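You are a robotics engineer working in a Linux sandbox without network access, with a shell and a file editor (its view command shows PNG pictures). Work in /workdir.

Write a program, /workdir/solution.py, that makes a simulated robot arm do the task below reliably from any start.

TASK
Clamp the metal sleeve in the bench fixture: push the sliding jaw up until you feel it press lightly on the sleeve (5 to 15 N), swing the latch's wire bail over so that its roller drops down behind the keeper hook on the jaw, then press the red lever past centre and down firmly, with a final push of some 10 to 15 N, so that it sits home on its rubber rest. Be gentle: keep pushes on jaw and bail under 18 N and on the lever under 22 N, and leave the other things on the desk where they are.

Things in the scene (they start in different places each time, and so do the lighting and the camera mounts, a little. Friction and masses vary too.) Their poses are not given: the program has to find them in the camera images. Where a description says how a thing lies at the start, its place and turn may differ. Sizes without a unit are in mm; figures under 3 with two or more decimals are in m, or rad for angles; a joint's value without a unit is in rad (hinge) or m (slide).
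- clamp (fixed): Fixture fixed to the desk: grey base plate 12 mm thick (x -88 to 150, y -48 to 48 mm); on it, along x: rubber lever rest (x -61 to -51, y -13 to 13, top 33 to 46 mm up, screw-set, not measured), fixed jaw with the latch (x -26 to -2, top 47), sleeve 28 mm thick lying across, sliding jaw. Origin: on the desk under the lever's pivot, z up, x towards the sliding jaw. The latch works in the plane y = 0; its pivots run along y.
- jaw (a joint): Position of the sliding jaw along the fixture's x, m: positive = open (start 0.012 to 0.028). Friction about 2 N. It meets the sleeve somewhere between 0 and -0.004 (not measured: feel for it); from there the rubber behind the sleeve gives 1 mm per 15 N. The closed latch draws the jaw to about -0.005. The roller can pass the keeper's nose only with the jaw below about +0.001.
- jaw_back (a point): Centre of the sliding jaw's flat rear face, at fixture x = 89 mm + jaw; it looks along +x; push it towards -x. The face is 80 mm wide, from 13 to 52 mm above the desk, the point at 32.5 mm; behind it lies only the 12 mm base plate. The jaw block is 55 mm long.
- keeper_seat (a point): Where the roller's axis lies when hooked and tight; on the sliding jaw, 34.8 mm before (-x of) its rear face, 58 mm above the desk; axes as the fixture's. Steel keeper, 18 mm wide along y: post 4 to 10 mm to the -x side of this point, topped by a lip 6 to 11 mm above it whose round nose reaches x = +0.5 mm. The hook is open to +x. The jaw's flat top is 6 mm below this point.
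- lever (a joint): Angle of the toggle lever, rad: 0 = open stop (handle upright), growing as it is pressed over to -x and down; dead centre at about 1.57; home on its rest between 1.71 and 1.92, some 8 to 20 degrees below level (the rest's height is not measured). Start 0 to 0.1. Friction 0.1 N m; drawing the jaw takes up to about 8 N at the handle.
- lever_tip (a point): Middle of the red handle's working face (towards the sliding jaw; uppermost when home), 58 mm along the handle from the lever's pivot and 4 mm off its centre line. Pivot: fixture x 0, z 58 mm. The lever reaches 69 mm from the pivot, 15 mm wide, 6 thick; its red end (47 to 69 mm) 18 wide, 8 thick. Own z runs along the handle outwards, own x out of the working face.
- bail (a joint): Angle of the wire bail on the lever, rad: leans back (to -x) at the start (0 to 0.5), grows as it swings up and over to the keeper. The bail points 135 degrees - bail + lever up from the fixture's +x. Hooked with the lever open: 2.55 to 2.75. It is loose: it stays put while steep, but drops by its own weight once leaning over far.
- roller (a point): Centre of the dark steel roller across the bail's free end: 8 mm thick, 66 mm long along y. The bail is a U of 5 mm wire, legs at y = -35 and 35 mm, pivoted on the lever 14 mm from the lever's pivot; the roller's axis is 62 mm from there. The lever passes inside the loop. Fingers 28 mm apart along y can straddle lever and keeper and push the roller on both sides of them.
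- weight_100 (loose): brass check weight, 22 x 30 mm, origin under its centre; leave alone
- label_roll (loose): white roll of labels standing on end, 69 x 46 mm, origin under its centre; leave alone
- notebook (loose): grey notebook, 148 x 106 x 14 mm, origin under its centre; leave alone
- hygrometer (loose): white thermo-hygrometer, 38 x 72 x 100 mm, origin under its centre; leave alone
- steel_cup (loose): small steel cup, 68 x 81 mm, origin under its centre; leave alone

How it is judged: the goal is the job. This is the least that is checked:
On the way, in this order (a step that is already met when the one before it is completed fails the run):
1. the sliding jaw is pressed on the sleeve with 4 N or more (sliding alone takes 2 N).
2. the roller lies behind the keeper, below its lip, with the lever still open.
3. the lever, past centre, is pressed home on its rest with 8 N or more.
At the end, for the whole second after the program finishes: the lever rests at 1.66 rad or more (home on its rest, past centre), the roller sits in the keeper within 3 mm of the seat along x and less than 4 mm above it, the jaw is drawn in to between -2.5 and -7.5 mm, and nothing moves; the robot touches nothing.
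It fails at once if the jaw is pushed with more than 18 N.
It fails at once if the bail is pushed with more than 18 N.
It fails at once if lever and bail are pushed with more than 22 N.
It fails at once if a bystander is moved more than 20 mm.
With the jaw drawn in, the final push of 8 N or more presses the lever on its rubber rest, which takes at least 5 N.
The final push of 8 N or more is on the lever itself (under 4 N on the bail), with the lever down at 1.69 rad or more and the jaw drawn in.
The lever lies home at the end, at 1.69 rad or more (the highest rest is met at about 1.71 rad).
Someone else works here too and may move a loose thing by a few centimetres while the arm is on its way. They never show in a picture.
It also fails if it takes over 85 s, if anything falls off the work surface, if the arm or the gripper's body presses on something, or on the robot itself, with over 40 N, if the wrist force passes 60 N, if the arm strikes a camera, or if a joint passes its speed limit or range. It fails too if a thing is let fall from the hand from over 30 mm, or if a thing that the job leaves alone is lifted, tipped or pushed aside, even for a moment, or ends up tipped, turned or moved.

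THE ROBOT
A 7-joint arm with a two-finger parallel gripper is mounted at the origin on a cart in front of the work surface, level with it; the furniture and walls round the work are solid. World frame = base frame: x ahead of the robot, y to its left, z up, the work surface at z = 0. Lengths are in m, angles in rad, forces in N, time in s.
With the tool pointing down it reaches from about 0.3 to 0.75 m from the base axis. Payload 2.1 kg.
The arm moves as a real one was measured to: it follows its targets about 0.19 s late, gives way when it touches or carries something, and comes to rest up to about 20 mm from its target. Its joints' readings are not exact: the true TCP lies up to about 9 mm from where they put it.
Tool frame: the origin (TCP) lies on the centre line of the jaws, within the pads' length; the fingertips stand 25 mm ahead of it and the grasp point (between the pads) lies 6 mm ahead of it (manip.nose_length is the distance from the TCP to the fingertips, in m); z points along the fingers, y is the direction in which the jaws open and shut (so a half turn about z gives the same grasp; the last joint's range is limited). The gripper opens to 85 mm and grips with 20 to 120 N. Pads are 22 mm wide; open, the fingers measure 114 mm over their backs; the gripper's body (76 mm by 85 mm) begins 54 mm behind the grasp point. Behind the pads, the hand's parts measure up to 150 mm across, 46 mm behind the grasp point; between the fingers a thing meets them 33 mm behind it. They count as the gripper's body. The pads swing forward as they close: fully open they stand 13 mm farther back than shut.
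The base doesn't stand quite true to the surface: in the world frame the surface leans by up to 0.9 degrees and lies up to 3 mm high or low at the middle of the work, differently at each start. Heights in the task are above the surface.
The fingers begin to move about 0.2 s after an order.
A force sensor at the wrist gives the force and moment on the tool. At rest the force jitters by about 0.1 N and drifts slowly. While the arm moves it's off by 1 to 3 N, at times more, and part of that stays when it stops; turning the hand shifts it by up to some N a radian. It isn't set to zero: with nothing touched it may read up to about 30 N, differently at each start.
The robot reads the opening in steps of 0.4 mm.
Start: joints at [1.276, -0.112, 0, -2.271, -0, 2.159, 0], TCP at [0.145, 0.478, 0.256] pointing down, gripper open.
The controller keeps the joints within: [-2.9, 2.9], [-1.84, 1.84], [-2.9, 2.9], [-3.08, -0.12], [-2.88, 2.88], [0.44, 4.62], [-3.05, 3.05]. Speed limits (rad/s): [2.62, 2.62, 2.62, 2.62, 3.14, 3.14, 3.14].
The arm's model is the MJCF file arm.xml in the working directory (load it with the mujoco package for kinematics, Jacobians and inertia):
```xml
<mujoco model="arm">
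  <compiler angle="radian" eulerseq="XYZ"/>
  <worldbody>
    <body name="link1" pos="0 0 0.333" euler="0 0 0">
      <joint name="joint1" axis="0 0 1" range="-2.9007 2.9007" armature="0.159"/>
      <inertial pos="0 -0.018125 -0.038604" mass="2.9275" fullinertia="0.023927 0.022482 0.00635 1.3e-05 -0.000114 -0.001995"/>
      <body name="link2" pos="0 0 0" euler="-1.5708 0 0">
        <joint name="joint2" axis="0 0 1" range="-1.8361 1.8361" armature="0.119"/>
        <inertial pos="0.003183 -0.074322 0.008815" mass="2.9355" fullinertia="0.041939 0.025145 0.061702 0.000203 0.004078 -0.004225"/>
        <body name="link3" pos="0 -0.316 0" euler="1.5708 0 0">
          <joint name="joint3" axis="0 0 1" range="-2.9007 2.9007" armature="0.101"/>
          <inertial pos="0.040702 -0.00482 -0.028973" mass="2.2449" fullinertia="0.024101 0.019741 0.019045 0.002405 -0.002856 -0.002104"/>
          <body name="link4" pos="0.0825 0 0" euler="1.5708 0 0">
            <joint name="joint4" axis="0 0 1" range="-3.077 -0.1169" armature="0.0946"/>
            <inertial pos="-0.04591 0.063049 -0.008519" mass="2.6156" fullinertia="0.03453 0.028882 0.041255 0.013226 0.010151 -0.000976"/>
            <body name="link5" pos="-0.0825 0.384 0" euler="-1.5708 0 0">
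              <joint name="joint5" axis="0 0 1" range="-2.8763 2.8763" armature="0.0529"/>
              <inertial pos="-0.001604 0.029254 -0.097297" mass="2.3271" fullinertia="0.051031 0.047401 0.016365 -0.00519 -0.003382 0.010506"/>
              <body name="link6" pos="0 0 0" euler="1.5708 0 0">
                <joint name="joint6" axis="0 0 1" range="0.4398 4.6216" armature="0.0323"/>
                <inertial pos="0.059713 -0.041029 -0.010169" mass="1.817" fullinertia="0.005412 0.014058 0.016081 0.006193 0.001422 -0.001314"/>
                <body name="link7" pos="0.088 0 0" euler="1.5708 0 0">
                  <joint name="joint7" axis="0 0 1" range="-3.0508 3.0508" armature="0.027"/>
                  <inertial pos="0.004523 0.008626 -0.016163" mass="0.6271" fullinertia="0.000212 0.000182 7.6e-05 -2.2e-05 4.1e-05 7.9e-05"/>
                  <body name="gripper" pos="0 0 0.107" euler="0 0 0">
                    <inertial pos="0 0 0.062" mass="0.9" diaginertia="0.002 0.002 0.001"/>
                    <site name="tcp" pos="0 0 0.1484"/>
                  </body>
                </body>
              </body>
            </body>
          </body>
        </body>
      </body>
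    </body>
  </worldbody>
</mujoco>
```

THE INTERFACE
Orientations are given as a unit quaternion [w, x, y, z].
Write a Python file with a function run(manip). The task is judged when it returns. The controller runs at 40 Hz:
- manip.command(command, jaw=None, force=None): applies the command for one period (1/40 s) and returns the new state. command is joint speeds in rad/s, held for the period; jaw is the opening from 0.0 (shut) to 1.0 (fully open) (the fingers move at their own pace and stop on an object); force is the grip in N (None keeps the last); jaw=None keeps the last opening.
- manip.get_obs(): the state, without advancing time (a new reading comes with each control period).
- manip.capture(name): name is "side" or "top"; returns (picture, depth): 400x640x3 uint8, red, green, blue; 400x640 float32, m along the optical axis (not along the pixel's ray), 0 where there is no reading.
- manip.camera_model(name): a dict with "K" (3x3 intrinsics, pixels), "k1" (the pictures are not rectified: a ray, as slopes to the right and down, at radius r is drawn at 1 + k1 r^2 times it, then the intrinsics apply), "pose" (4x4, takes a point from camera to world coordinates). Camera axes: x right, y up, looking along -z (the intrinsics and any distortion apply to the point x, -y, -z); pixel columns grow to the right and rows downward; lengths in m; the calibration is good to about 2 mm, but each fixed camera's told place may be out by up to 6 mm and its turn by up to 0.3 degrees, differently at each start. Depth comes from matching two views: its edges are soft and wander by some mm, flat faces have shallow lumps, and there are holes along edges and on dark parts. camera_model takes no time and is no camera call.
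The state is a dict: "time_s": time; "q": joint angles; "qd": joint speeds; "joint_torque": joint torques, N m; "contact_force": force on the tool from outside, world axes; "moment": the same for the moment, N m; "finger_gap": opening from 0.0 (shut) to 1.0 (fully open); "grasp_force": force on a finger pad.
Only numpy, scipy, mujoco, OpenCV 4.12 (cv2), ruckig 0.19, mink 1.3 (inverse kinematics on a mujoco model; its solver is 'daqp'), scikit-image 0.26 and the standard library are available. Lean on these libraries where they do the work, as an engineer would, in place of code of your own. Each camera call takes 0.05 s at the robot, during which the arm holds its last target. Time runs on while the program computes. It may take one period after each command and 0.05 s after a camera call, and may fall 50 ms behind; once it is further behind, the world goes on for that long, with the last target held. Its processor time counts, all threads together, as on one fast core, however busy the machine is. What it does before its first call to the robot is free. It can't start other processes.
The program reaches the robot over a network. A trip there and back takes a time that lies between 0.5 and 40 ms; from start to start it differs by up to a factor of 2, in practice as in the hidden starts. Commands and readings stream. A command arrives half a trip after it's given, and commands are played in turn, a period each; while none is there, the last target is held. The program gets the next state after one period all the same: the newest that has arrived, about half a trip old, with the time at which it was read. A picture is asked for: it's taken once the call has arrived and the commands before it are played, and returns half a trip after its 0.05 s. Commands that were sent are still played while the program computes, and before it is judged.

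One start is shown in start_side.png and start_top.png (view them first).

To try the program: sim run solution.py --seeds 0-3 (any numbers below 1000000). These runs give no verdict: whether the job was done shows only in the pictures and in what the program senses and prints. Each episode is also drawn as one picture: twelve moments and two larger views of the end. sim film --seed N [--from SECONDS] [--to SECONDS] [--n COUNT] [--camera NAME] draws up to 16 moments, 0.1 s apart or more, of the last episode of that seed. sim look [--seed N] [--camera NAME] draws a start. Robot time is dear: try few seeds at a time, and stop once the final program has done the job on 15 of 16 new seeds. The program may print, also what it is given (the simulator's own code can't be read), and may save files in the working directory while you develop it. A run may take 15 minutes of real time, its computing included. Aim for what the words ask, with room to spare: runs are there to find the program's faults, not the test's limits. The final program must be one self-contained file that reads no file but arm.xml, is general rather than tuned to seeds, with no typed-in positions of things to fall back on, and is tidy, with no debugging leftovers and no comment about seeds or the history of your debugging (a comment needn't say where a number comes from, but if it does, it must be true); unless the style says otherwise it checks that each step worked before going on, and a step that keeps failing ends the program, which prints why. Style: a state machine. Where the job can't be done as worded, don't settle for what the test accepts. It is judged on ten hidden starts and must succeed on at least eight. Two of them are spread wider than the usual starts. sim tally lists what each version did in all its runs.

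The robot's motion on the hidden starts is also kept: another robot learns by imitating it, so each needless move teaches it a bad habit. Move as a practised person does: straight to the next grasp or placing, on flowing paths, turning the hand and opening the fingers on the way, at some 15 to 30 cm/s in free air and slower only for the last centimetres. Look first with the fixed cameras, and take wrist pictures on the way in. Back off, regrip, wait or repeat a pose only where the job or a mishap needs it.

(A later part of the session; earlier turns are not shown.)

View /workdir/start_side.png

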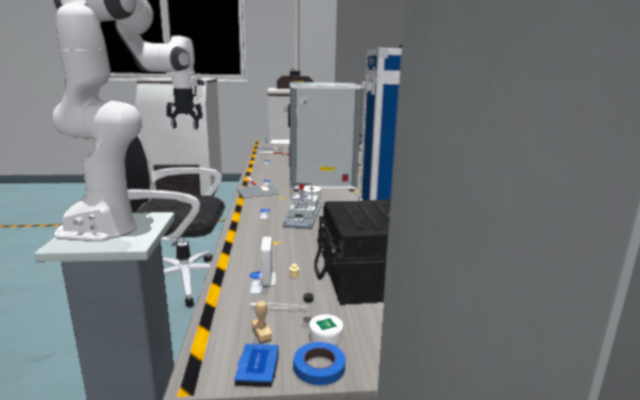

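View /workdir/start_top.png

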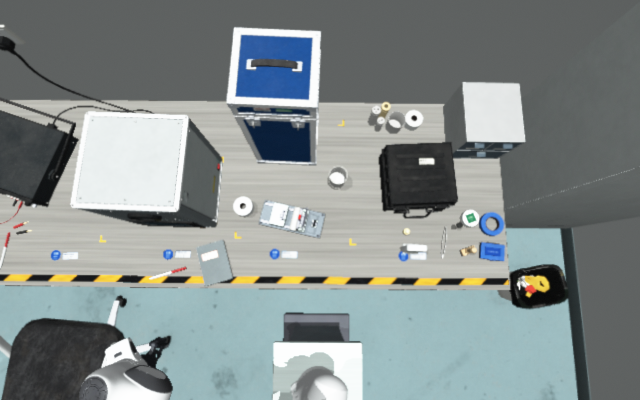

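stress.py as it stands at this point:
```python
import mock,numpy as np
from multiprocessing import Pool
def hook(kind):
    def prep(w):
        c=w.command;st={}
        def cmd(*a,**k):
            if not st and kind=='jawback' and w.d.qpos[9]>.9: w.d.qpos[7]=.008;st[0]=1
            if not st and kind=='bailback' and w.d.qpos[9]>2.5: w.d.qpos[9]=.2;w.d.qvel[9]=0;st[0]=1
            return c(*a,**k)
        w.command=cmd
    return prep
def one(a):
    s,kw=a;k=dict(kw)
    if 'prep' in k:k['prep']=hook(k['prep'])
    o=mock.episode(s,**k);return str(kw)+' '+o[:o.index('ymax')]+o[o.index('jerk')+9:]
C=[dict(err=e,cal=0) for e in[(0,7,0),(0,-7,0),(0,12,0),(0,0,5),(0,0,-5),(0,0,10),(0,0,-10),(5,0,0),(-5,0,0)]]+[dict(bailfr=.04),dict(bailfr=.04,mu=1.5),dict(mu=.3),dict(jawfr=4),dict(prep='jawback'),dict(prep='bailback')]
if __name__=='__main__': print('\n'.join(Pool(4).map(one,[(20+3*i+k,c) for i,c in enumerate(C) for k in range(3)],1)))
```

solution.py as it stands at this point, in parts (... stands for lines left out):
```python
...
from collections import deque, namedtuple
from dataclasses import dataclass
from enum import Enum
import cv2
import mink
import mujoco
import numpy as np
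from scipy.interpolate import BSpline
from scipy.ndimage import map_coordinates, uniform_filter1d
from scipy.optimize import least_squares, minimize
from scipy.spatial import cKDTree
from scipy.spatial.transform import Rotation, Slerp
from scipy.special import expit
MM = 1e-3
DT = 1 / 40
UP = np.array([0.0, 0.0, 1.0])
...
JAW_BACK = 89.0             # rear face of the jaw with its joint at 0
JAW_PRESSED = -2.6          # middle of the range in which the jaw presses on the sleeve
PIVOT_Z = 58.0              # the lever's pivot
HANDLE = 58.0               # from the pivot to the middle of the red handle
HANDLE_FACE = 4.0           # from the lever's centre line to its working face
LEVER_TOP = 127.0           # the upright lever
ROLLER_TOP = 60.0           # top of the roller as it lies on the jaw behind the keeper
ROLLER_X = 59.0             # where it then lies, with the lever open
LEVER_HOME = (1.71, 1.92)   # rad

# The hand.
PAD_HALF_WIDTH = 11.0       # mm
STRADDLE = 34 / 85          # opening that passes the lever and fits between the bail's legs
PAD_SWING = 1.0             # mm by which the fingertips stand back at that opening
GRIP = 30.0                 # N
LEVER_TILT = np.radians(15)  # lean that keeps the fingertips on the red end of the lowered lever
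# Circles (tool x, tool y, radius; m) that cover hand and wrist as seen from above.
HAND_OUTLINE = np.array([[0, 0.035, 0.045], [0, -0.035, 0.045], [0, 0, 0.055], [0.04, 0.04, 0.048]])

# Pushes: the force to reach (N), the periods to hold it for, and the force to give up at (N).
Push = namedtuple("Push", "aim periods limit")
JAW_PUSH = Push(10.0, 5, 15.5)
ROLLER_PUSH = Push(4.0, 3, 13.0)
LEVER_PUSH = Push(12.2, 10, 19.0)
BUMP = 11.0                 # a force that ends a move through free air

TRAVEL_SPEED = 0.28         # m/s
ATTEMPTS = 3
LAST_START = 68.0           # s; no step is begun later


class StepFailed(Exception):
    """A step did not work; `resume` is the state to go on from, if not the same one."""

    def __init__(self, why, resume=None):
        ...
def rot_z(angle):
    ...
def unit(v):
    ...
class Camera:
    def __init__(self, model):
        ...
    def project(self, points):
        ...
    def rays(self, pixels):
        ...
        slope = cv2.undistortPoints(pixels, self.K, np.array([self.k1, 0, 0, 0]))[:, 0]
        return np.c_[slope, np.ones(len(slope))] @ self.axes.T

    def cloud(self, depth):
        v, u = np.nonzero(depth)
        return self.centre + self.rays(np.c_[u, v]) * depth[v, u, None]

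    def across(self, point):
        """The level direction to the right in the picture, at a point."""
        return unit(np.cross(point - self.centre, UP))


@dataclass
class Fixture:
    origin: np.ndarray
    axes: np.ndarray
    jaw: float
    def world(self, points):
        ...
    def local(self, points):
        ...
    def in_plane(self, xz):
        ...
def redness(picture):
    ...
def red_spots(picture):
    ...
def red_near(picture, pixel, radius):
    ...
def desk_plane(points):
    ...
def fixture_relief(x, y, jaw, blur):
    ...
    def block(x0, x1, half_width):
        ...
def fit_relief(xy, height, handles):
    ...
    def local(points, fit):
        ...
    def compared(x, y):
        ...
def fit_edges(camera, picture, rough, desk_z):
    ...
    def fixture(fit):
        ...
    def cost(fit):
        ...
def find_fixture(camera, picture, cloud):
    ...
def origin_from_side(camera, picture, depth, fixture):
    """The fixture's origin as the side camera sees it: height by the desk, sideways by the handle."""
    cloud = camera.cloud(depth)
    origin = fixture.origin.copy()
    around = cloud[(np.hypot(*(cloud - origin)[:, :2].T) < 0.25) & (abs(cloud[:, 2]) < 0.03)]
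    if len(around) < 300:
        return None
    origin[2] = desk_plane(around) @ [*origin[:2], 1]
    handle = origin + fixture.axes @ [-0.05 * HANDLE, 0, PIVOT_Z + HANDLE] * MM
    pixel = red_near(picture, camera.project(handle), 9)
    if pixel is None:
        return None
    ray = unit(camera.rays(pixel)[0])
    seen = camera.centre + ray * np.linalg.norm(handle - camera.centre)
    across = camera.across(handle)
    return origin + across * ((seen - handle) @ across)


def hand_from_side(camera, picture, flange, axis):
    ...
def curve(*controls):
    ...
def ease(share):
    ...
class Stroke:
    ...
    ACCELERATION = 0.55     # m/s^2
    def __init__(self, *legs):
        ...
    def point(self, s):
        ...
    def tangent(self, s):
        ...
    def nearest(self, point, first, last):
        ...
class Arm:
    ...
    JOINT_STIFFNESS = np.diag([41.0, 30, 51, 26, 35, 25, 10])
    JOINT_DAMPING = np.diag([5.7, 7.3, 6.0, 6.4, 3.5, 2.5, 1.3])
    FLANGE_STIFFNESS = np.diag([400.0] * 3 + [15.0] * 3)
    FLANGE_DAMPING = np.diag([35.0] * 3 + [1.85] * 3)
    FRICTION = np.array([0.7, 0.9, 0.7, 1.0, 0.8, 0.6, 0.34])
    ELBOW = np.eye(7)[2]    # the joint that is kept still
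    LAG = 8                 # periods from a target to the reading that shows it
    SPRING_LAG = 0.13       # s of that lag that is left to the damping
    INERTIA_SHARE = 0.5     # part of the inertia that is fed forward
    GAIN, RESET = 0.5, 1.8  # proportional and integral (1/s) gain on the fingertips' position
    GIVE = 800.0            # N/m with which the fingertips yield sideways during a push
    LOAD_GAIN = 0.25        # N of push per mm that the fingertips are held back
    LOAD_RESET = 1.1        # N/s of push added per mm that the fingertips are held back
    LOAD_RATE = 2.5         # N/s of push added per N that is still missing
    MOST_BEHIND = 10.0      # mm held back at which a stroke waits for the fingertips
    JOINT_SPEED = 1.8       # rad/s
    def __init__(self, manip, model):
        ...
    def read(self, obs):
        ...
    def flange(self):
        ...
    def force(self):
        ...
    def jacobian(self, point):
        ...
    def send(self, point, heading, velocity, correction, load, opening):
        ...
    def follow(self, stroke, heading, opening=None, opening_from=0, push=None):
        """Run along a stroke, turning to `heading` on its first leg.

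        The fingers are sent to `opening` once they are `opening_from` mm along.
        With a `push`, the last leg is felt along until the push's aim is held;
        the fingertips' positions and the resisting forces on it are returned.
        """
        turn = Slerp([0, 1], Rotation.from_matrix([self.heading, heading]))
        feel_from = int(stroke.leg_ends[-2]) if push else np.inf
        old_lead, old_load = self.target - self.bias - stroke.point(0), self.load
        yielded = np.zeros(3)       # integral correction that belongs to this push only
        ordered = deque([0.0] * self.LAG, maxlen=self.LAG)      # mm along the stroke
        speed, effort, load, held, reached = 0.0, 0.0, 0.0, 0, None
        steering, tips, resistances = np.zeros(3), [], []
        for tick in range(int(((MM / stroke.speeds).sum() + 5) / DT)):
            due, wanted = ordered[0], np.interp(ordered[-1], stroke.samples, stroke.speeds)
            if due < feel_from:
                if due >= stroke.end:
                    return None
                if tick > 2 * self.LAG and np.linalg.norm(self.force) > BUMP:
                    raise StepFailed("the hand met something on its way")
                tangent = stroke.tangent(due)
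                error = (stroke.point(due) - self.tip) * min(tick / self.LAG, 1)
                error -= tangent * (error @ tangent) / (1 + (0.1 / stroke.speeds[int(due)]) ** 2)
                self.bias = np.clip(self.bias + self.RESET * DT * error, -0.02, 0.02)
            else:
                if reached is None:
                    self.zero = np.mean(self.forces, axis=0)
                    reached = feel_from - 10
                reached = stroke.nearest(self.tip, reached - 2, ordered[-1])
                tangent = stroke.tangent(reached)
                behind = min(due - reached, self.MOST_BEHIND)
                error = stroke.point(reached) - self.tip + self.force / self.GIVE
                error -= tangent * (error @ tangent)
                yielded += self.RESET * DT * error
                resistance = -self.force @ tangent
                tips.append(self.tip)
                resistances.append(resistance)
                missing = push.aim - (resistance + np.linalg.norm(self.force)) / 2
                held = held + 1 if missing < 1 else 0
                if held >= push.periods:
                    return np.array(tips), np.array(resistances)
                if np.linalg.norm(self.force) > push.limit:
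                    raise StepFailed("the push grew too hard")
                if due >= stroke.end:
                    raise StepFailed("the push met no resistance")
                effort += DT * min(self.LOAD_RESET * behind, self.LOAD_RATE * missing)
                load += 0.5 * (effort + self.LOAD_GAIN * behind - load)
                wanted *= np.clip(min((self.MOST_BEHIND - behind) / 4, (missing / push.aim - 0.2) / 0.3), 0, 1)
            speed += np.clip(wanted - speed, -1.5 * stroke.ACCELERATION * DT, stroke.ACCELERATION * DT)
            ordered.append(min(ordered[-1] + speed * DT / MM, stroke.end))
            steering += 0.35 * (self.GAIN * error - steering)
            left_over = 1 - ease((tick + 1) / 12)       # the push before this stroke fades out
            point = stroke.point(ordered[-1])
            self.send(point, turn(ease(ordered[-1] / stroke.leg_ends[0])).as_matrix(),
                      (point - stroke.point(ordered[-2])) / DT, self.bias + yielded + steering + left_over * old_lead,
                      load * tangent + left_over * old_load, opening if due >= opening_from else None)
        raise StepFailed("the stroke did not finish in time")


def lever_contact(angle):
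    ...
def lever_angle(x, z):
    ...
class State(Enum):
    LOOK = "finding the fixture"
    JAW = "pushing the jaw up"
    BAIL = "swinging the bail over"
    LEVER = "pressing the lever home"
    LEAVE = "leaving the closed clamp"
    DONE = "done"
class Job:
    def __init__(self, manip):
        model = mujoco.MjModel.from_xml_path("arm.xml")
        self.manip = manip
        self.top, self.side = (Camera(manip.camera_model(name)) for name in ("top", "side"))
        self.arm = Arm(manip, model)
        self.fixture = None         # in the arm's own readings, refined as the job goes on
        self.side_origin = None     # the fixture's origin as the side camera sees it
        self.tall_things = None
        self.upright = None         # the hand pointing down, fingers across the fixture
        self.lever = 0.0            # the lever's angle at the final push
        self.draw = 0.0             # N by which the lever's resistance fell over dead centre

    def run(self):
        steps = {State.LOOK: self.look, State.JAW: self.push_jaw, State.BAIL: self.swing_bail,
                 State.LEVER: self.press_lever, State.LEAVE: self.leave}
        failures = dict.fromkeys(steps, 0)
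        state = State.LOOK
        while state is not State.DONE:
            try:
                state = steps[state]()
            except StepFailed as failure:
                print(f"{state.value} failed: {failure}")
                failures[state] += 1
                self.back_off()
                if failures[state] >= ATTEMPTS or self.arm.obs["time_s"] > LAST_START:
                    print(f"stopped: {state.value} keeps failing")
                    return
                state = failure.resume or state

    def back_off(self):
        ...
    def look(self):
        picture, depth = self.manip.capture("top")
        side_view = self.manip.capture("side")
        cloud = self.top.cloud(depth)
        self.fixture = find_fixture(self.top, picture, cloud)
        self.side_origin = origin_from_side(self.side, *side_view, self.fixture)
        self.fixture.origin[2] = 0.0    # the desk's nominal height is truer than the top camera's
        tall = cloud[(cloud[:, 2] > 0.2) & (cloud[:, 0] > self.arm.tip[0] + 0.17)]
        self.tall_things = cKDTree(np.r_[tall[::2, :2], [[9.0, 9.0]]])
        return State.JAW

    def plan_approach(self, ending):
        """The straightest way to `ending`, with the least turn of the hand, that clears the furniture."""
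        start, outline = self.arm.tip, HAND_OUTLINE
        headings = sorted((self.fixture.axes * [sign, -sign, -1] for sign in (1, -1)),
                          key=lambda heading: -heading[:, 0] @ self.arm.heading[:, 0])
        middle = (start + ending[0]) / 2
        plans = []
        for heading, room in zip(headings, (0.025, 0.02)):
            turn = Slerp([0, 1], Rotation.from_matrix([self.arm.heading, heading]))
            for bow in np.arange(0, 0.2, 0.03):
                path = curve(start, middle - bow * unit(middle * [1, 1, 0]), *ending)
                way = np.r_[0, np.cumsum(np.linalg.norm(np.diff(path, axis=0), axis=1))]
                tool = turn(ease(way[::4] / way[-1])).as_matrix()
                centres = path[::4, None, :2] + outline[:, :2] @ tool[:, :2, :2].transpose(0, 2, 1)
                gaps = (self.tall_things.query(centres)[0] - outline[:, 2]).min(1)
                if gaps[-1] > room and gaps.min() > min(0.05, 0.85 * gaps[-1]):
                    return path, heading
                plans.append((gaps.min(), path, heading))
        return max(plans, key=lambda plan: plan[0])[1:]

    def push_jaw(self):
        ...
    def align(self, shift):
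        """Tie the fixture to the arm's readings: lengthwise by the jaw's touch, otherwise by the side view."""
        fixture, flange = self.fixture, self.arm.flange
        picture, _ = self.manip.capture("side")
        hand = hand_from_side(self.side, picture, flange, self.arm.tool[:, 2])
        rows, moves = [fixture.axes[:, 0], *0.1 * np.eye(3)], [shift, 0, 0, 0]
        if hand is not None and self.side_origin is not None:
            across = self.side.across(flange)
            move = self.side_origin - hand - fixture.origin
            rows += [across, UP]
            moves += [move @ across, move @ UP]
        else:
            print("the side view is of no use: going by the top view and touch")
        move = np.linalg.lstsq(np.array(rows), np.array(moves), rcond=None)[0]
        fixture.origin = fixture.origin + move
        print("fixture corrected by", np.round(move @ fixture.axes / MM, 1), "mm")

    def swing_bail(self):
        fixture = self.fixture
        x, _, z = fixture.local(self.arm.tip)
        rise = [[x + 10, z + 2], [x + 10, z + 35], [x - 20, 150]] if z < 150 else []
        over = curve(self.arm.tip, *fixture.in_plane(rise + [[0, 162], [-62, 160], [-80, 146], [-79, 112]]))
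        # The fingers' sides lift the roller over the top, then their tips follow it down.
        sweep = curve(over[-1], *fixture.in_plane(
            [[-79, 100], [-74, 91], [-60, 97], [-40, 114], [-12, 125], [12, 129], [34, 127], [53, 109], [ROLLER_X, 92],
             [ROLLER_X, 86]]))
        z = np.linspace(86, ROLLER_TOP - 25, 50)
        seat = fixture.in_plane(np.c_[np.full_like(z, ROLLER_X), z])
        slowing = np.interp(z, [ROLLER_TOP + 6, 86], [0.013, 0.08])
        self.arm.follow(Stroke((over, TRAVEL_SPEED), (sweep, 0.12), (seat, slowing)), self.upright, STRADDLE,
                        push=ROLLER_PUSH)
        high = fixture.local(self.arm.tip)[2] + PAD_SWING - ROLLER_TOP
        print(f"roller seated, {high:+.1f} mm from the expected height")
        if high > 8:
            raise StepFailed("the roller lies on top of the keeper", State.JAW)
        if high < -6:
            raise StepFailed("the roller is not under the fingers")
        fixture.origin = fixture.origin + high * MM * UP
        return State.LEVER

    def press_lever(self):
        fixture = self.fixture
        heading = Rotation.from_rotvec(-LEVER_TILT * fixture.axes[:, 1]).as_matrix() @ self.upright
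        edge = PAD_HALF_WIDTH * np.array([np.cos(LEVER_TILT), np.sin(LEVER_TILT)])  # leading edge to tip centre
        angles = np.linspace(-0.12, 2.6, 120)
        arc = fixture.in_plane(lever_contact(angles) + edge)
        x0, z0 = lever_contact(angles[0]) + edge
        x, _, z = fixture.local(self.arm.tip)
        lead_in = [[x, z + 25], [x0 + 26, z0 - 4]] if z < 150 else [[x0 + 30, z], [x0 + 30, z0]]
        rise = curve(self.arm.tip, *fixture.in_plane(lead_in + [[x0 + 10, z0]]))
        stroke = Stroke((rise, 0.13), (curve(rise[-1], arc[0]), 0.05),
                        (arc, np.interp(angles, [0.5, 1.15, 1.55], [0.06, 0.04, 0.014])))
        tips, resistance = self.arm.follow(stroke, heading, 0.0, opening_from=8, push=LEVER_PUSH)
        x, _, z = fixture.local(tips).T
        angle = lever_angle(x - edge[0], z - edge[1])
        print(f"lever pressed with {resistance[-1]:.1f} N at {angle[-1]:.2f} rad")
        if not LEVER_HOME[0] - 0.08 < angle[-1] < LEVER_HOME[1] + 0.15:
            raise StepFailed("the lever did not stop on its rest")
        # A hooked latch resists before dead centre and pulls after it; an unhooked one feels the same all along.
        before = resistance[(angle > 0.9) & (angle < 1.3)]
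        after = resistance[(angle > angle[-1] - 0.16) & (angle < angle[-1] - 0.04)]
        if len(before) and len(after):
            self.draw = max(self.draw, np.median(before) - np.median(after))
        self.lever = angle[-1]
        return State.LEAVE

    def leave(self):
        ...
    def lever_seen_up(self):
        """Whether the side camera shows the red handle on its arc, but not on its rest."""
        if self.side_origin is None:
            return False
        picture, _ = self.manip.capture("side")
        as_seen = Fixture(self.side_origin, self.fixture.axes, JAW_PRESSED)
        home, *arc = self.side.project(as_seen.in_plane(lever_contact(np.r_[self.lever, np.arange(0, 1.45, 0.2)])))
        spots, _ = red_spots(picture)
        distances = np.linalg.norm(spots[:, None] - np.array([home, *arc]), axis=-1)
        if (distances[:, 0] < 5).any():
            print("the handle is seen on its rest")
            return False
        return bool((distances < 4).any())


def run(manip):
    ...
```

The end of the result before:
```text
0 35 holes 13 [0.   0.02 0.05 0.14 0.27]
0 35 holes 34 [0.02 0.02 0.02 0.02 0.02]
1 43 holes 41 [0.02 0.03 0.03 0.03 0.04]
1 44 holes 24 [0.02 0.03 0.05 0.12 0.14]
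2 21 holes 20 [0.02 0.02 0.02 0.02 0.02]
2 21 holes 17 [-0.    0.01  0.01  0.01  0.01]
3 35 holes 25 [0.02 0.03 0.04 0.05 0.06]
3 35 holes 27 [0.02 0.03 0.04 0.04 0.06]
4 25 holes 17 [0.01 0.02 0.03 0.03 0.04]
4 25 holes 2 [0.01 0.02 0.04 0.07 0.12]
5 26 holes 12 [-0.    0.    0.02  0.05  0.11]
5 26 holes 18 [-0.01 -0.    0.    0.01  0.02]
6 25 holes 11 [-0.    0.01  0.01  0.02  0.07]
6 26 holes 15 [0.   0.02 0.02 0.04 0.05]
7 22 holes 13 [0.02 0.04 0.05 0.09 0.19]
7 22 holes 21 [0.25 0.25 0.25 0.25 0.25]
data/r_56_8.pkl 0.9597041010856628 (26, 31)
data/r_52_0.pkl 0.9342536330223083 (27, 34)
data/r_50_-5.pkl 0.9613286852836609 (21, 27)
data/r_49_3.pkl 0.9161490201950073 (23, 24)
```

```bash
cd /workdir; python - <<'E'
s=open('solution.py').read()
def rep(a,b):
    global s
    assert s.count(a)==1,a
    s=s.replace(a,b)
rep("34 / 85","42 / 85");rep("PAD_SWING = 1.0","PAD_SWING = 1.5")
rep("LAST_START = 68.0           # s; no step is begun later","LAST_RETRY = 60.0           # s; a later retry would not finish in time");rep("> LAST_START","> LAST_RETRY")
rep('''    """The fixture's origin as the side camera sees it: height by the desk, sideways by the handle."""
''','''    """The fixture's origin as the side camera sees it, and the directions in which it was measured.

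    The desk gives its height and the red handle its sideways place.
    """
''')
rep('''    if len(around) < 300:
        return None
''','''    if len(around) < 300:
        return origin, []
''')
rep('''    pixel = red_near(picture, camera.project(handle), 9)
    if pixel is None:
        return None
''','''    in_front = depth < (handle - camera.centre) @ camera.axes[:, 2] + 0.3
    pixel = red_near(picture * in_front[..., None], camera.project(handle), 9)
    if pixel is None:
        return origin, [UP]
''')
rep("return origin + across * ((seen - handle) @ across)","return origin + across * ((seen - handle) @ across), [UP, across]")
rep("self.side_origin = origin_from_side","self.side_origin, self.side_directions = origin_from_side")
rep("as the side camera sees it\n","as the side camera sees it\n        self.side_directions = []   # the directions in which that was measured\n")
rep('''        if hand is not None and self.side_origin is not None:
            across = self.side.across(flange)
            move = self.side_origin - hand - fixture.origin
            rows += [across, UP]
            moves += [move @ across, move @ UP]
        else:
            print("the side view is of no use: going by the top view and touch")
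''','''        directions = self.side_directions if hand is not None else []
        for direction in directions:
            rows.append(direction)
            moves.append((self.side_origin - hand - fixture.origin) @ direction)
        if len(directions) < 2:
            print("hand or handle not seen from the side: going by the top view and touch")
''')
rep('''        fixture, flange = self.fixture, self.arm.flange
''','''        fixture = self.fixture
''');rep("picture, flange, self.arm.tool","picture, self.arm.flange, self.arm.tool")
rep('''        if self.side_origin is None:
            return False
''','')
rep('''
    def across(self, point):
        """The level direction to the right in the picture, at a point."""
        return unit(np.cross(point - self.centre, UP))
''','');rep("camera.across(handle)","unit(np.cross(ray, UP))")
rep('''                if due >= stroke.end:
                    return None
                if tick > 2 * self.LAG and np.linalg.norm(self.force) > BUMP:
                    raise StepFailed("the hand met something on its way")
''','''                if due >= stroke.end and abs(self.obs["qd"]).max() < 0.04:
                    return None
                if tick > 2 * self.LAG:
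                    if np.linalg.norm(self.force) > BUMP:
                        raise StepFailed("the hand met something on its way")
                    self.zero = self.zero + 0.015 * self.force      # the sensor drifts as the hand turns
''')
rep("start, outline = self.arm.tip, HAND_OUTLINE","start = self.arm.tip");s=s.replace("outline[:,","HAND_OUTLINE[:,")
open('solution.py','w').write(s)
E
cat solution.py; export OMP_NUM_THREADS=1 OPENBLAS_NUM_THREADS=1; python stress.py | cut -c1-150 | grep -v "bailfr\|0, 10)\|-10)"
```

```text
"""Clamp the sleeve: push the jaw up, swing the bail over, press the lever home.

The fixed top camera finds the fixture. The touch on the jaw and a side picture
of the hand then tie the fixture to the arm's own readings. Each step is one
flowing stroke of the fingertips that ends in a force-controlled push.

World coordinates are in m; coordinates on the fixture are in mm.
"""
from collections import deque, namedtuple
from dataclasses import dataclass
from enum import Enum

import cv2
import mink
import mujoco
import numpy as np
from scipy.interpolate import BSpline
from scipy.ndimage import map_coordinates, uniform_filter1d
from scipy.optimize import least_squares, minimize
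from scipy.spatial import cKDTree
from scipy.spatial.transform import Rotation, Slerp
from scipy.special import expit

MM = 1e-3
DT = 1 / 40
UP = np.array([0.0, 0.0, 1.0])

# The fixture, mm in its own frame.
JAW_BACK = 89.0             # rear face of the jaw with its joint at 0
JAW_PRESSED = -2.6          # middle of the range in which the jaw presses on the sleeve
PIVOT_Z = 58.0              # the lever's pivot
HANDLE = 58.0               # from the pivot to the middle of the red handle
HANDLE_FACE = 4.0           # from the lever's centre line to its working face
LEVER_TOP = 127.0           # the upright lever
ROLLER_TOP = 60.0           # top of the roller as it lies on the jaw behind the keeper
ROLLER_X = 59.0             # where it then lies, with the lever open
LEVER_HOME = (1.71, 1.92)   # rad

# The hand.
PAD_HALF_WIDTH = 11.0       # mm
STRADDLE = 42 / 85          # opening that passes the lever and fits between the bail's legs
PAD_SWING = 1.5             # mm by which the fingertips stand back at that opening
GRIP = 30.0                 # N
LEVER_TILT = np.radians(15)  # lean that keeps the fingertips on the red end of the lowered lever
# Circles (tool x, tool y, radius; m) that cover hand and wrist as seen from above.
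HAND_OUTLINE = np.array([[0, 0.035, 0.045], [0, -0.035, 0.045], [0, 0, 0.055], [0.04, 0.04, 0.048]])

# Pushes: the force to reach (N), the periods to hold it for, and the force to give up at (N).
Push = namedtuple("Push", "aim periods limit")
JAW_PUSH = Push(10.0, 5, 15.5)
ROLLER_PUSH = Push(4.0, 3, 13.0)
LEVER_PUSH = Push(12.2, 10, 19.0)
BUMP = 11.0                 # a force that ends a move through free air

TRAVEL_SPEED = 0.28         # m/s
ATTEMPTS = 3
LAST_RETRY = 60.0           # s; a later retry would not finish in time


class StepFailed(Exception):
    """A step did not work; `resume` is the state to go on from, if not the same one."""

    def __init__(self, why, resume=None):
        super().__init__(why)
        self.resume = resume


def rot_z(angle):
    c, s = np.cos(angle), np.sin(angle)
    return np.array([[c, -s, 0], [s, c, 0], [0, 0, 1]])


def unit(v):
    return v / np.linalg.norm(v, axis=-1, keepdims=True)


# ---------------------------------------------------------------- seeing


class Camera:
    def __init__(self, model):
        pose = np.asarray(model["pose"], float)
        self.K = np.asarray(model["K"], float)
        self.k1 = float(model["k1"])
        self.centre = pose[:3, 3]
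        self.axes = pose[:3, :3] * [1, -1, -1]

    def project(self, points):
        p = (points - self.centre) @ self.axes
        slope = p[..., :2] / p[..., 2:]
        slope = slope * (1 + self.k1 * (slope ** 2).sum(-1, keepdims=True))
        return slope * self.K.diagonal()[:2] + self.K[:2, 2]

    def rays(self, pixels):
        """World directions through pixels, of length 1 along the optical axis."""
        pixels = np.asarray(pixels, float).reshape(-1, 1, 2)
        slope = cv2.undistortPoints(pixels, self.K, np.array([self.k1, 0, 0, 0]))[:, 0]
        return np.c_[slope, np.ones(len(slope))] @ self.axes.T

    def cloud(self, depth):
        v, u = np.nonzero(depth)
        return self.centre + self.rays(np.c_[u, v]) * depth[v, u, None]


@dataclass
class Fixture:
    origin: np.ndarray
    axes: np.ndarray
    jaw: float

    def world(self, points):
        return self.origin + np.asarray(points, float) * MM @ self.axes.T

    def local(self, points):
        return (points - self.origin) @ self.axes / MM

    def in_plane(self, xz):
        """World points for (x, z) pairs in the plane of the latch."""
        return self.world(np.insert(np.asarray(xz, float), 1, 0, axis=-1))


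def redness(picture):
    rgb = picture.astype(np.float32)
    return (rgb[..., 0] - rgb[..., 1:].max(-1)) / (rgb[..., 0] + 20)


def red_spots(picture):
    """Centres and weights of the small red patches in a picture."""
    red = redness(picture)
    count, labels, stats, _ = cv2.connectedComponentsWithStats((red > 0.22).astype(np.uint8))
    centres, weights = [], []
    for k in range(1, count):
        if 2 <= stats[k, cv2.CC_STAT_AREA] <= 150:
            v, u = np.nonzero(labels == k)
            centres.append(np.average(np.c_[u, v], axis=0, weights=red[v, u] - 0.2))
            weights.append((red[v, u] - 0.2).sum())
    return np.reshape(centres, (-1, 2)), np.array(weights)


def red_near(picture, pixel, radius):
    """Centre of the red near a pixel (the roller may cut it in two), or None."""
    centres, weights = red_spots(picture)
    distance = np.linalg.norm(centres - pixel, axis=1)
    if not (distance < radius).any():
        return None
    same = np.linalg.norm(centres - centres[distance.argmin()], axis=1) < 6
    return np.average(centres[same], axis=0, weights=weights[same])


def desk_plane(points):
    """Coefficients of z = a x + b y + c for the desk among some points."""
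    points = points[abs(points[:, 2]) < 0.03]
    rows = np.c_[points[:, :2], np.ones(len(points))]
    plane = np.array([0, 0, np.median(points[:, 2])])
    for band in (0.015, 0.008, 0.005, 0.004):
        on = abs(points[:, 2] - rows @ plane) < band
        plane = np.linalg.lstsq(rows[on], points[on, 2], rcond=None)[0]
    return plane


def fixture_relief(x, y, jaw, blur):
    """Height of plate, jaws, sleeve and rest over the desk, with softened edges (mm)."""
    def block(x0, x1, half_width):
        return expit((x - x0) / blur) * expit((x1 - x) / blur) * expit((half_width - abs(y)) / blur)

    return (12 * block(-88, 150, 48) + 40 * block(34 + jaw, JAW_BACK + jaw, 40)
            + 35 * block(-26, -2, 40) + 26 * block(2, 30, 40) + 20 * block(-61, -51, 13))


def fit_relief(xy, height, handles):
    """Fit (x, y, yaw in 1/100 rad, jaw) to a height field, trying each red spot as the handle."""
    def local(points, fit):
        return ((points - fit[:2]) @ rot_z(fit[2] / 100)[:2, :2]).T

    def compared(x, y):
        under_bail = (x > -66) & (x < 12) & (abs(y) < 52)
        return (abs(x - 31) < 135) & (abs(y) < 64) & ~under_bail

    best_miss, best = 13.0, None
    for handle in handles:
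        near = np.flatnonzero(np.hypot(*(xy - handle).T) < 180)[::3]
        for yaw in range(0, 628, 12):
            fit = np.array([*handle, yaw, 20, 0])
            x, y = local(xy[near], fit)
            on = compared(x, y)
            if on.sum() > 200:
                miss = np.minimum(abs(fixture_relief(x[on], y[on], fit[3], 4) - height[near][on]), 40)
                miss = np.sqrt(np.mean(miss ** 2))
                if miss < best_miss:
                    best_miss, best = miss, fit
    if best is None:
        raise StepFailed("the fixture is not in the top picture")
    on = compared(*local(xy, best))
    return least_squares(lambda fit: fixture_relief(*local(xy[on], fit), fit[3], 2.5) + fit[4] - height[on],
                         best, loss="soft_l1", f_scale=4, xtol=1e-4).x[:4]


def fit_edges(camera, picture, rough, desk_z):
    """Sharpen a fit on the colour edges of the base plate and the sliding jaw."""
    log = np.log(picture.astype(np.float32) + 30)
    channels = (log.mean(-1), 4 * (log[..., 2] - log[..., 0]))

    def fixture(fit):
        return Fixture(np.array([fit[0] * MM, fit[1] * MM, desk_z]), rot_z(fit[2] / 100), fit[3])

    def cost(fit):
        front, back = 34 + fit[3], JAW_BACK + fit[3]
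        edges = np.array([[[-85, y, 11], [147, y, 11]] for y in (-48, 48)]
                         + [[[x, -42, 11], [x, 42, 11]] for x in (-88, 150)]
                         + [[[x, -30, 52], [x, 30, 52]] for x in (front, back)]
                         + [[[front + 4, y, 52], [back - 4, y, 52]] for y in (-40, 40)])
        along = edges[:, 1:] - edges[:, :1]
        points = edges[:, :1] + np.linspace(0, 1, 48)[:, None] * along
        aside = 2.5 * unit(np.cross(along, UP))
        uv = camera.project(fixture(fit).world([points + aside, points - aside]))
        values = np.stack([map_coordinates(c, [uv[..., 1], uv[..., 0]], order=1) for c in channels], -1)
        contrast = np.linalg.norm((values[0] - values[1]).reshape(len(edges), 4, -1, 2).mean(2), axis=-1)
        return -np.sqrt(contrast + 0.02).mean(1) @ np.linalg.norm(along[:, 0], axis=1)

    simplex = rough + np.r_[np.zeros((1, 4)), 2 * np.eye(4)]
    return fixture(minimize(cost, rough, method="Nelder-Mead",
                            options=dict(initial_simplex=simplex, xatol=0.1, fatol=0.05)).x)


def find_fixture(camera, picture, cloud):
    """The fixture as the top camera sees it."""
    cloud = cloud[(cloud[:, 0] > 0.2) & (np.hypot(cloud[:, 0], cloud[:, 1]) < 0.95)]
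    plane = desk_plane(cloud)
    height = cloud[:, 2] - cloud[:, :2] @ plane[:2] - plane[2]
    spots, _ = red_spots(picture)
    if not len(spots):
        raise StepFailed("no red handle in the top picture")
    rays = camera.rays(spots)
    handles = (camera.centre + rays * (LEVER_TOP * MM - camera.centre[2]) / rays[:, 2:])[:, :2]
    handles = handles[np.hypot(*handles.T) < 0.8]
    rough = fit_relief(cloud[:, :2] / MM, height / MM, handles / MM)
    return fit_edges(camera, picture, rough, plane @ [rough[0] * MM, rough[1] * MM, 1])


def origin_from_side(camera, picture, depth, fixture):
    """The fixture's origin as the side camera sees it, and the directions in which it was measured.

    The desk gives its height and the red handle its sideways place.
    """
    cloud = camera.cloud(depth)
    origin = fixture.origin.copy()
    around = cloud[(np.hypot(*(cloud - origin)[:, :2].T) < 0.25) & (abs(cloud[:, 2]) < 0.03)]
    if len(around) < 300:
        return origin, []
    origin[2] = desk_plane(around) @ [*origin[:2], 1]
    handle = origin + fixture.axes @ [-0.05 * HANDLE, 0, PIVOT_Z + HANDLE] * MM
    in_front = depth < (handle - camera.centre) @ camera.axes[:, 2] + 0.3
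    pixel = red_near(picture * in_front[..., None], camera.project(handle), 9)
    if pixel is None:
        return origin, [UP]
    ray = unit(camera.rays(pixel)[0])
    seen = camera.centre + ray * np.linalg.norm(handle - camera.centre)
    across = unit(np.cross(ray, UP))
    return origin + across * ((seen - handle) @ across), [UP, across]


def hand_from_side(camera, picture, flange, axis):
    """How far the picture shows the hand from where the joints put it (m), or None.

    The black body of the gripper is matched under the white flange it hangs on.
    """
    half_width, below, above, rim, search = 37, 48, 10, 30, 24
    view = unit(flange - camera.centre)
    across = unit(np.cross(view, -axis))
    near_rim = flange - rim * MM * unit(view - axis * (view @ axis))
    right, down = np.meshgrid(np.arange(-half_width - 10 - search, half_width + 11 + search),
                              np.arange(-above - search, below + search + 1))
    uv = camera.project(near_rim + (right[..., None] * across + down[..., None] * axis) * MM).astype(np.float32)
    grey = cv2.remap(picture.mean(-1, dtype=np.float32), uv[..., 0], uv[..., 1], cv2.INTER_LINEAR)
    grey = np.minimum(grey, 3 * np.percentile(grey, 15) + 20)
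    inner = np.s_[search:-search, search:-search]
    body = expit((half_width - abs(right[inner])) / 1.5) * expit(down[inner] / 1.5)
    match = cv2.matchTemplate(grey, (1 - body).astype(np.float32), cv2.TM_CCOEFF_NORMED)
    _, quality, _, (i, j) = cv2.minMaxLoc(match)
    if quality < 0.6:
        return None
    return ((i - search) * across + (j - search) * axis) * MM


# ---------------------------------------------------------------- moving


def curve(*controls):
    """A smooth line from the first control point to the last, rounding those between."""
    degree = min(3, len(controls) - 1)
    knots = np.r_[np.zeros(degree), np.linspace(0, 1, len(controls) - degree + 1), np.ones(degree)]
    return BSpline(knots, np.array(controls, float), degree)(np.linspace(0, 1, 150))


def ease(share):
    share = np.clip(share, 0, 1)
    return share * share * (3 - 2 * share)


class Stroke:
    """A path for the fingertips, made of (points, top speed) legs and sampled each mm."""

    ACCELERATION = 0.55     # m/s^2

    def __init__(self, *legs):
        points = np.vstack([leg for leg, _ in legs])
        speeds = np.concatenate([np.broadcast_to(speed, len(leg)) for leg, speed in legs])
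        length = np.r_[0, np.cumsum(np.linalg.norm(np.diff(points, axis=0), axis=1))] / MM
        self.leg_ends = length[np.cumsum([len(leg) for leg, _ in legs]) - 1]
        self.samples = np.arange(max(int(length[-1]), 2) + 1)
        self.points = np.stack([np.interp(self.samples, length, c) for c in points.T], -1)
        self.tangents = unit(uniform_filter1d(np.gradient(self.points, axis=0), 5, axis=0) + 1e-12)
        bend = np.linalg.norm(np.gradient(self.tangents, axis=0), axis=1) / MM
        limit = np.minimum(np.interp(self.samples, length, speeds) ** 2, self.ACCELERATION / (bend + 1e-6))
        limit[-1] = 0.01 ** 2
        gain = 2 * self.ACCELERATION * MM * self.samples
        self.speeds = np.sqrt(np.minimum.accumulate((limit + gain)[::-1])[::-1] - gain)
        self.end = self.samples[-1]

    def point(self, s):
        return np.array([np.interp(s, self.samples, c) for c in self.points.T])

    def tangent(self, s):
        return unit(np.array([np.interp(s, self.samples, c) for c in self.tangents.T]))

    def nearest(self, point, first, last):
        """How far along a point lies, looking between `first` and `last` mm."""
        first = int(np.clip(first, 0, last))
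        k = first + np.linalg.norm(self.points[first:int(last) + 1] - point, axis=1).argmin()
        return k + (point - self.points[k]) @ self.tangents[k] / MM


class Arm:
    """Leads the fingertips along strokes and pushes with them.

    The arm hangs on its targets as on springs. Friction, damping, inertia and
    the wanted push are fed forward through those springs; a PI loop on the
    fingertips' position takes up the rest.
    """

    # Fitted to the arm's reported joint torques.
    JOINT_STIFFNESS = np.diag([41.0, 30, 51, 26, 35, 25, 10])
    JOINT_DAMPING = np.diag([5.7, 7.3, 6.0, 6.4, 3.5, 2.5, 1.3])
    FLANGE_STIFFNESS = np.diag([400.0] * 3 + [15.0] * 3)
    FLANGE_DAMPING = np.diag([35.0] * 3 + [1.85] * 3)
    FRICTION = np.array([0.7, 0.9, 0.7, 1.0, 0.8, 0.6, 0.34])

    ELBOW = np.eye(7)[2]    # the joint that is kept still
< truncated lines 349-471 >
...N * behind - load)
                wanted *= np.clip(min((self.MOST_BEHIND - behind) / 4, (missing / push.aim - 0.2) / 0.3), 0, 1)
            speed += np.clip(wanted - speed, -1.5 * stroke.ACCELERATION * DT, stroke.ACCELERATION * DT)
            ordered.append(min(ordered[-1] + speed * DT / MM, stroke.end))
            steering += 0.35 * (self.GAIN * error - steering)
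            left_over = 1 - ease((tick + 1) / 12)       # the push before this stroke fades out
            point = stroke.point(ordered[-1])
            self.send(point, turn(ease(ordered[-1] / stroke.leg_ends[0])).as_matrix(),
                      (point - stroke.point(ordered[-2])) / DT, self.bias + yielded + steering + left_over * old_lead,
                      load * tangent + left_over * old_load, opening if due >= opening_from else None)
        raise StepFailed("the stroke did not finish in time")


def lever_contact(angle):
    """(x, z) of the middle of the handle's working face."""
    c, s = np.cos(angle), np.sin(angle)
    return np.stack([HANDLE_FACE * c - HANDLE * s, PIVOT_Z + HANDLE * c + HANDLE_FACE * s], -1)


def lever_angle(x, z):
    """The lever's angle with its working face through (x, z)."""
    return np.arctan2(-x, z - PIVOT_Z) + np.arcsin(HANDLE_FACE / np.hypot(x, z - PIVOT_Z))


# ---------------------------------------------------------------- the job


class State(Enum):
    LOOK = "finding the fixture"
    JAW = "pushing the jaw up"
    BAIL = "swinging the bail over"
    LEVER = "pressing the lever home"
    LEAVE = "leaving the closed clamp"
    DONE = "done"


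class Job:
    def __init__(self, manip):
        model = mujoco.MjModel.from_xml_path("arm.xml")
        self.manip = manip
        self.top, self.side = (Camera(manip.camera_model(name)) for name in ("top", "side"))
        self.arm = Arm(manip, model)
        self.fixture = None         # in the arm's own readings, refined as the job goes on
        self.side_origin = None     # the fixture's origin as the side camera sees it
        self.side_directions = []   # the directions in which that was measured
        self.tall_things = None
        self.upright = None         # the hand pointing down, fingers across the fixture
        self.lever = 0.0            # the lever's angle at the final push
        self.draw = 0.0             # N by which the lever's resistance fell over dead centre

    def run(self):
        steps = {State.LOOK: self.look, State.JAW: self.push_jaw, State.BAIL: self.swing_bail,
                 State.LEVER: self.press_lever, State.LEAVE: self.leave}
        failures = dict.fromkeys(steps, 0)
        state = State.LOOK
        while state is not State.DONE:
            try:
                state = steps[state]()
            except StepFailed as failure:
                print(f"{state.value} failed: {failure}")
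                failures[state] += 1
                self.back_off()
                if failures[state] >= ATTEMPTS or self.arm.obs["time_s"] > LAST_RETRY:
                    print(f"stopped: {state.value} keeps failing")
                    return
                state = failure.resume or state

    def back_off(self):
        """After a mishap, rise clear of the latch."""
        if self.upright is None:
            return
        tip, force = self.arm.tip, self.arm.force
        away = tip + force * 0.006 / max(np.linalg.norm(force), 3.0)
        clear = np.array([*away[:2], max(self.fixture.origin[2] + 0.165, tip[2] + 0.02)])
        try:
            self.arm.follow(Stroke((curve(tip, away, clear), 0.12)), self.arm.heading)
        except StepFailed as failure:
            print(f"backing off: {failure}")

    def look(self):
        picture, depth = self.manip.capture("top")
        side_view = self.manip.capture("side")
        cloud = self.top.cloud(depth)
        self.fixture = find_fixture(self.top, picture, cloud)
        self.side_origin, self.side_directions = origin_from_side(self.side, *side_view, self.fixture)
        self.fixture.origin[2] = 0.0    # the desk's nominal height is truer than the top camera's
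        tall = cloud[(cloud[:, 2] > 0.2) & (cloud[:, 0] > self.arm.tip[0] + 0.17)]
        self.tall_things = cKDTree(np.r_[tall[::2, :2], [[9.0, 9.0]]])
        return State.JAW

    def plan_approach(self, ending):
        """The straightest way to `ending`, with the least turn of the hand, that clears the furniture."""
        start = self.arm.tip
        headings = sorted((self.fixture.axes * [sign, -sign, -1] for sign in (1, -1)),
                          key=lambda heading: -heading[:, 0] @ self.arm.heading[:, 0])
        middle = (start + ending[0]) / 2
        plans = []
        for heading, room in zip(headings, (0.025, 0.02)):
            turn = Slerp([0, 1], Rotation.from_matrix([self.arm.heading, heading]))
            for bow in np.arange(0, 0.2, 0.03):
                path = curve(start, middle - bow * unit(middle * [1, 1, 0]), *ending)
                way = np.r_[0, np.cumsum(np.linalg.norm(np.diff(path, axis=0), axis=1))]
                tool = turn(ease(way[::4] / way[-1])).as_matrix()
                centres = path[::4, None, :2] + HAND_OUTLINE[:, :2] @ tool[:, :2, :2].transpose(0, 2, 1)
                gaps = (self.tall_things.query(centres)[0] - HAND_OUTLINE[:, 2]).min(1)
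                if gaps[-1] > room and gaps.min() > min(0.05, 0.85 * gaps[-1]):
                    return path, heading
                plans.append((gaps.min(), path, heading))
        return max(plans, key=lambda plan: plan[0])[1:]

    def push_jaw(self):
        fixture, height = self.fixture, 33
        behind = JAW_BACK + fixture.jaw + PAD_HALF_WIDTH + 19
        pressed = JAW_BACK + JAW_PRESSED + PAD_HALF_WIDTH
        approach, self.upright = self.plan_approach(fixture.in_plane([[behind + 4, 175], [behind + 2, 75]]))
        descent = curve(approach[-1], *fixture.in_plane([[behind + 2, 50], [behind + 2, height], [behind - 5, height]]))
        x = np.linspace(behind - 5, pressed - 50, 60)
        shove = fixture.in_plane(np.c_[x, np.full_like(x, height)])
        stroke = Stroke((approach, TRAVEL_SPEED), (descent, 0.12),
                        (shove, np.interp(x, [pressed + 8, pressed + 22], [0.022, 0.05])))
        self.arm.follow(stroke, self.upright, STRADDLE, push=JAW_PUSH)
        short = fixture.local(self.arm.tip)[0] - pressed
        print(f"jaw pressed with {np.linalg.norm(self.arm.force):.1f} N, {short:+.1f} mm from where it was expected")
        if abs(short) > 25:
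            raise StepFailed("the jaw stopped far from the sleeve")
        self.align(short * MM)
        return State.BAIL

    def align(self, shift):
        """Tie the fixture to the arm's readings: lengthwise by the jaw's touch, otherwise by the side view."""
        fixture = self.fixture
        picture, _ = self.manip.capture("side")
        hand = hand_from_side(self.side, picture, self.arm.flange, self.arm.tool[:, 2])
        rows, moves = [fixture.axes[:, 0], *0.1 * np.eye(3)], [shift, 0, 0, 0]
        directions = self.side_directions if hand is not None else []
        for direction in directions:
            rows.append(direction)
            moves.append((self.side_origin - hand - fixture.origin) @ direction)
        if len(directions) < 2:
            print("hand or handle not seen from the side: going by the top view and touch")
        move = np.linalg.lstsq(np.array(rows), np.array(moves), rcond=None)[0]
        fixture.origin = fixture.origin + move
        print("fixture corrected by", np.round(move @ fixture.axes / MM, 1), "mm")

    def swing_bail(self):
        fixture = self.fixture
        x, _, z = fixture.local(self.arm.tip)
        rise = [[x + 10, z + 2], [x + 10, z + 35], [x - 20, 150]] if z < 150 else []
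        over = curve(self.arm.tip, *fixture.in_plane(rise + [[0, 162], [-62, 160], [-80, 146], [-79, 112]]))
        # The fingers' sides lift the roller over the top, then their tips follow it down.
        sweep = curve(over[-1], *fixture.in_plane(
            [[-79, 100], [-74, 91], [-60, 97], [-40, 114], [-12, 125], [12, 129], [34, 127], [53, 109], [ROLLER_X, 92],
             [ROLLER_X, 86]]))
        z = np.linspace(86, ROLLER_TOP - 25, 50)
        seat = fixture.in_plane(np.c_[np.full_like(z, ROLLER_X), z])
        slowing = np.interp(z, [ROLLER_TOP + 6, 86], [0.013, 0.08])
        self.arm.follow(Stroke((over, TRAVEL_SPEED), (sweep, 0.12), (seat, slowing)), self.upright, STRADDLE,
                        push=ROLLER_PUSH)
        high = fixture.local(self.arm.tip)[2] + PAD_SWING - ROLLER_TOP
        print(f"roller seated, {high:+.1f} mm from the expected height")
        if high > 8:
            raise StepFailed("the roller lies on top of the keeper", State.JAW)
        if high < -6:
            raise StepFailed("the roller is not under the fingers")
        fixture.origin = fixture.origin + high * MM * UP
        return State.LEVER

    def press_lever(self):
        fixture = self.fixture
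        heading = Rotation.from_rotvec(-LEVER_TILT * fixture.axes[:, 1]).as_matrix() @ self.upright
        edge = PAD_HALF_WIDTH * np.array([np.cos(LEVER_TILT), np.sin(LEVER_TILT)])  # leading edge to tip centre
        angles = np.linspace(-0.12, 2.6, 120)
        arc = fixture.in_plane(lever_contact(angles) + edge)
        x0, z0 = lever_contact(angles[0]) + edge
        x, _, z = fixture.local(self.arm.tip)
        lead_in = [[x, z + 25], [x0 + 26, z0 - 4]] if z < 150 else [[x0 + 30, z], [x0 + 30, z0]]
        rise = curve(self.arm.tip, *fixture.in_plane(lead_in + [[x0 + 10, z0]]))
        stroke = Stroke((rise, 0.13), (curve(rise[-1], arc[0]), 0.05),
                        (arc, np.interp(angles, [0.5, 1.15, 1.55], [0.06, 0.04, 0.014])))
        tips, resistance = self.arm.follow(stroke, heading, 0.0, opening_from=8, push=LEVER_PUSH)
        x, _, z = fixture.local(tips).T
        angle = lever_angle(x - edge[0], z - edge[1])
        print(f"lever pressed with {resistance[-1]:.1f} N at {angle[-1]:.2f} rad")
        if not LEVER_HOME[0] - 0.08 < angle[-1] < LEVER_HOME[1] + 0.15:
            raise StepFailed("the lever did not stop on its rest")
        # A hooked latch resists before dead centre and pulls after it; an unhooked one feels the same all along.
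        before = resistance[(angle > 0.9) & (angle < 1.3)]
        after = resistance[(angle > angle[-1] - 0.16) & (angle < angle[-1] - 0.04)]
        if len(before) and len(after):
            self.draw = max(self.draw, np.median(before) - np.median(after))
        self.lever = angle[-1]
        return State.LEAVE

    def leave(self):
        tip = self.arm.tip
        self.arm.follow(Stroke((curve(tip, tip - 0.025 * self.arm.tool[:, 2], tip + 0.075 * UP), 0.18)),
                        self.arm.heading)
        if self.lever_seen_up():
            raise StepFailed("the lever did not stay down", State.LEVER)
        if self.draw > 0.7:
            print(f"the sleeve is clamped; the lever's resistance fell by {self.draw:.1f} N over dead centre")
        else:
            print("the lever is home, but it was not felt to draw the jaw: the sleeve may be loose")
        return State.DONE

    def lever_seen_up(self):
        """Whether the side camera shows the red handle on its arc, but not on its rest."""
        picture, _ = self.manip.capture("side")
        as_seen = Fixture(self.side_origin, self.fixture.axes, JAW_PRESSED)
        home, *arc = self.side.project(as_seen.in_plane(lever_contact(np.r_[self.lever, np.arange(0, 1.45, 0.2)])))
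        spots, _ = red_spots(picture)
        distances = np.linalg.norm(spots[:, None] - np.array([home, *arc]), axis=-1)
        if (distances[:, 0] < 5).any():
            print("the handle is seen on its rest")
            return False
        return bool((distances < 4).any())


def run(manip):
    Job(manip).run()
{'err': (0, 7, 0), 'cal': 0} 20 ok  t=15.5 peaks jaw=9.8 lever=15.7 bail=8.1 fx=0.0  
{'err': (0, 7, 0), 'cal': 0} 21 ok  t=14.9 peaks jaw=10.5 lever=14.9 bail=6.5 fx=0.0  
{'err': (0, 7, 0), 'cal': 0} 22 ok  t=14.9 peaks jaw=10.2 lever=13.7 bail=7.8 fx=0.0  
{'err': (0, -7, 0), 'cal': 0} 23 ok  t=16.5 peaks jaw=11.0 lever=13.3 bail=6.7 fx=0.0  
{'err': (0, -7, 0), 'cal': 0} 24 ok  t=14.8 peaks jaw=10.7 lever=12.7 bail=9.1 fx=0.0  
{'err': (0, -7, 0), 'cal': 0} 25 ok  t=15.8 peaks jaw=11.1 lever=14.1 bail=7.8 fx=0.0  
{'err': (0, 12, 0), 'cal': 0} 26 ok  t=15.5 peaks jaw=9.8 lever=25.0 bail=6.8 fx=0.0  
{'err': (0, 12, 0), 'cal': 0} 27 BAD t=37.9 peaks jaw=10.7 lever=82.7 bail=7.5 fx=79.4  pressing the lever home failed: the lever did not stop on its 
{'err': (0, 12, 0), 'cal': 0} 28 ok  t=15.9 peaks jaw=10.9 lever=14.7 bail=6.4 fx=0.0  
{'err': (0, 0, 5), 'cal': 0} 29 ok  t=16.7 peaks jaw=10.3 lever=13.3 bail=7.2 fx=0.0  
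{'err': (0, 0, 5), 'cal': 0} 30 ok  t=15.1 peaks jaw=10.4 lever=12.5 bail=6.8 fx=0.0  
{'err': (0, 0, 5), 'cal': 0} 31 ok  t=16.2 peaks jaw=11.7 lever=11.9 bail=5.9 fx=0.0  
{'err': (0, 0, -5), 'cal': 0} 32 ok  t=14.9 peaks jaw=10.6 lever=13.4 bail=6.6 fx=0.0  
{'err': (0, 0, -5), 'cal': 0} 33 ok  t=15.6 peaks jaw=10.1 lever=13.1 bail=8.2 fx=0.0  
{'err': (0, 0, -5), 'cal': 0} 34 ok  t=15.0 peaks jaw=9.6 lever=13.3 bail=6.9 fx=0.0  
{'err': (5, 0, 0), 'cal': 0} 41 ok  t=15.4 peaks jaw=10.7 lever=13.6 bail=5.9 fx=0.0  
{'err': (5, 0, 0), 'cal': 0} 42 ok  t=15.2 peaks jaw=10.0 lever=13.1 bail=6.1 fx=0.0  
{'err': (5, 0, 0), 'cal': 0} 43 ok  t=15.8 peaks jaw=9.7 lever=12.4 bail=6.4 fx=0.0  
{'err': (-5, 0, 0), 'cal': 0} 44 ok  t=15.1 peaks jaw=10.5 lever=13.0 bail=7.8 fx=0.0  
{'err': (-5, 0, 0), 'cal': 0} 45 ok  t=15.5 peaks jaw=10.1 lever=13.7 bail=6.7 fx=0.0  
{'err': (-5, 0, 0), 'cal': 0} 46 ok  t=16.3 peaks jaw=10.5 lever=11.8 bail=7.2 fx=0.0  
{'mu': 0.3} 53 ok  t=14.9 peaks jaw=10.6 lever=16.3 bail=5.4 fx=0.0  
{'mu': 0.3} 54 ok  t=15.4 peaks jaw=11.8 lever=13.3 bail=6.0 fx=0.0  
{'mu': 0.3} 55 ok  t=15.3 peaks jaw=10.1 lever=15.2 bail=6.5 fx=0.0  
{'jawfr': 4} 56 ok  t=15.8 peaks jaw=9.8 lever=12.4 bail=8.2 fx=0.0  
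{'jawfr': 4} 57 ok  t=16.4 peaks jaw=10.1 lever=11.2 bail=9.0 fx=0.0  
{'jawfr': 4} 58 ok  t=15.8 peaks jaw=10.1 lever=13.4 bail=8.3 fx=0.0  
{'prep': 'jawback'} 59 ok  t=24.2 peaks jaw=10.3 lever=13.1 bail=11.8 fx=0.0  swinging the bail over failed: the roller lies on top of the keeper
{'prep': 'jawback'} 60 ok  t=23.9 peaks jaw=11.3 lever=12.2 bail=31.2 fx=0.0  swinging the bail over failed: the roller lies on top of the keeper
{'prep': 'jawback'} 61 ok  t=14.7 peaks jaw=11.1 lever=13.2 bail=11.9 fx=0.0  
{'prep': 'bailback'} 62 ok  t=21.2 peaks jaw=10.1 lever=12.2 bail=8.4 fx=0.0  swinging the bail over failed: the roller is not under the fingers
{'prep': 'bailback'} 63 ok  t=22.2 peaks jaw=9.7 lever=11.1 bail=6.3 fx=0.0  swinging the bail over failed: the roller is not under the fingers
{'prep': 'bailback'} 64 ok  t=22.3 peaks jaw=10.9 lever=14.0 bail=7.1 fx=0.0  swinging the bail over failed: the roller is not under the fingers
```

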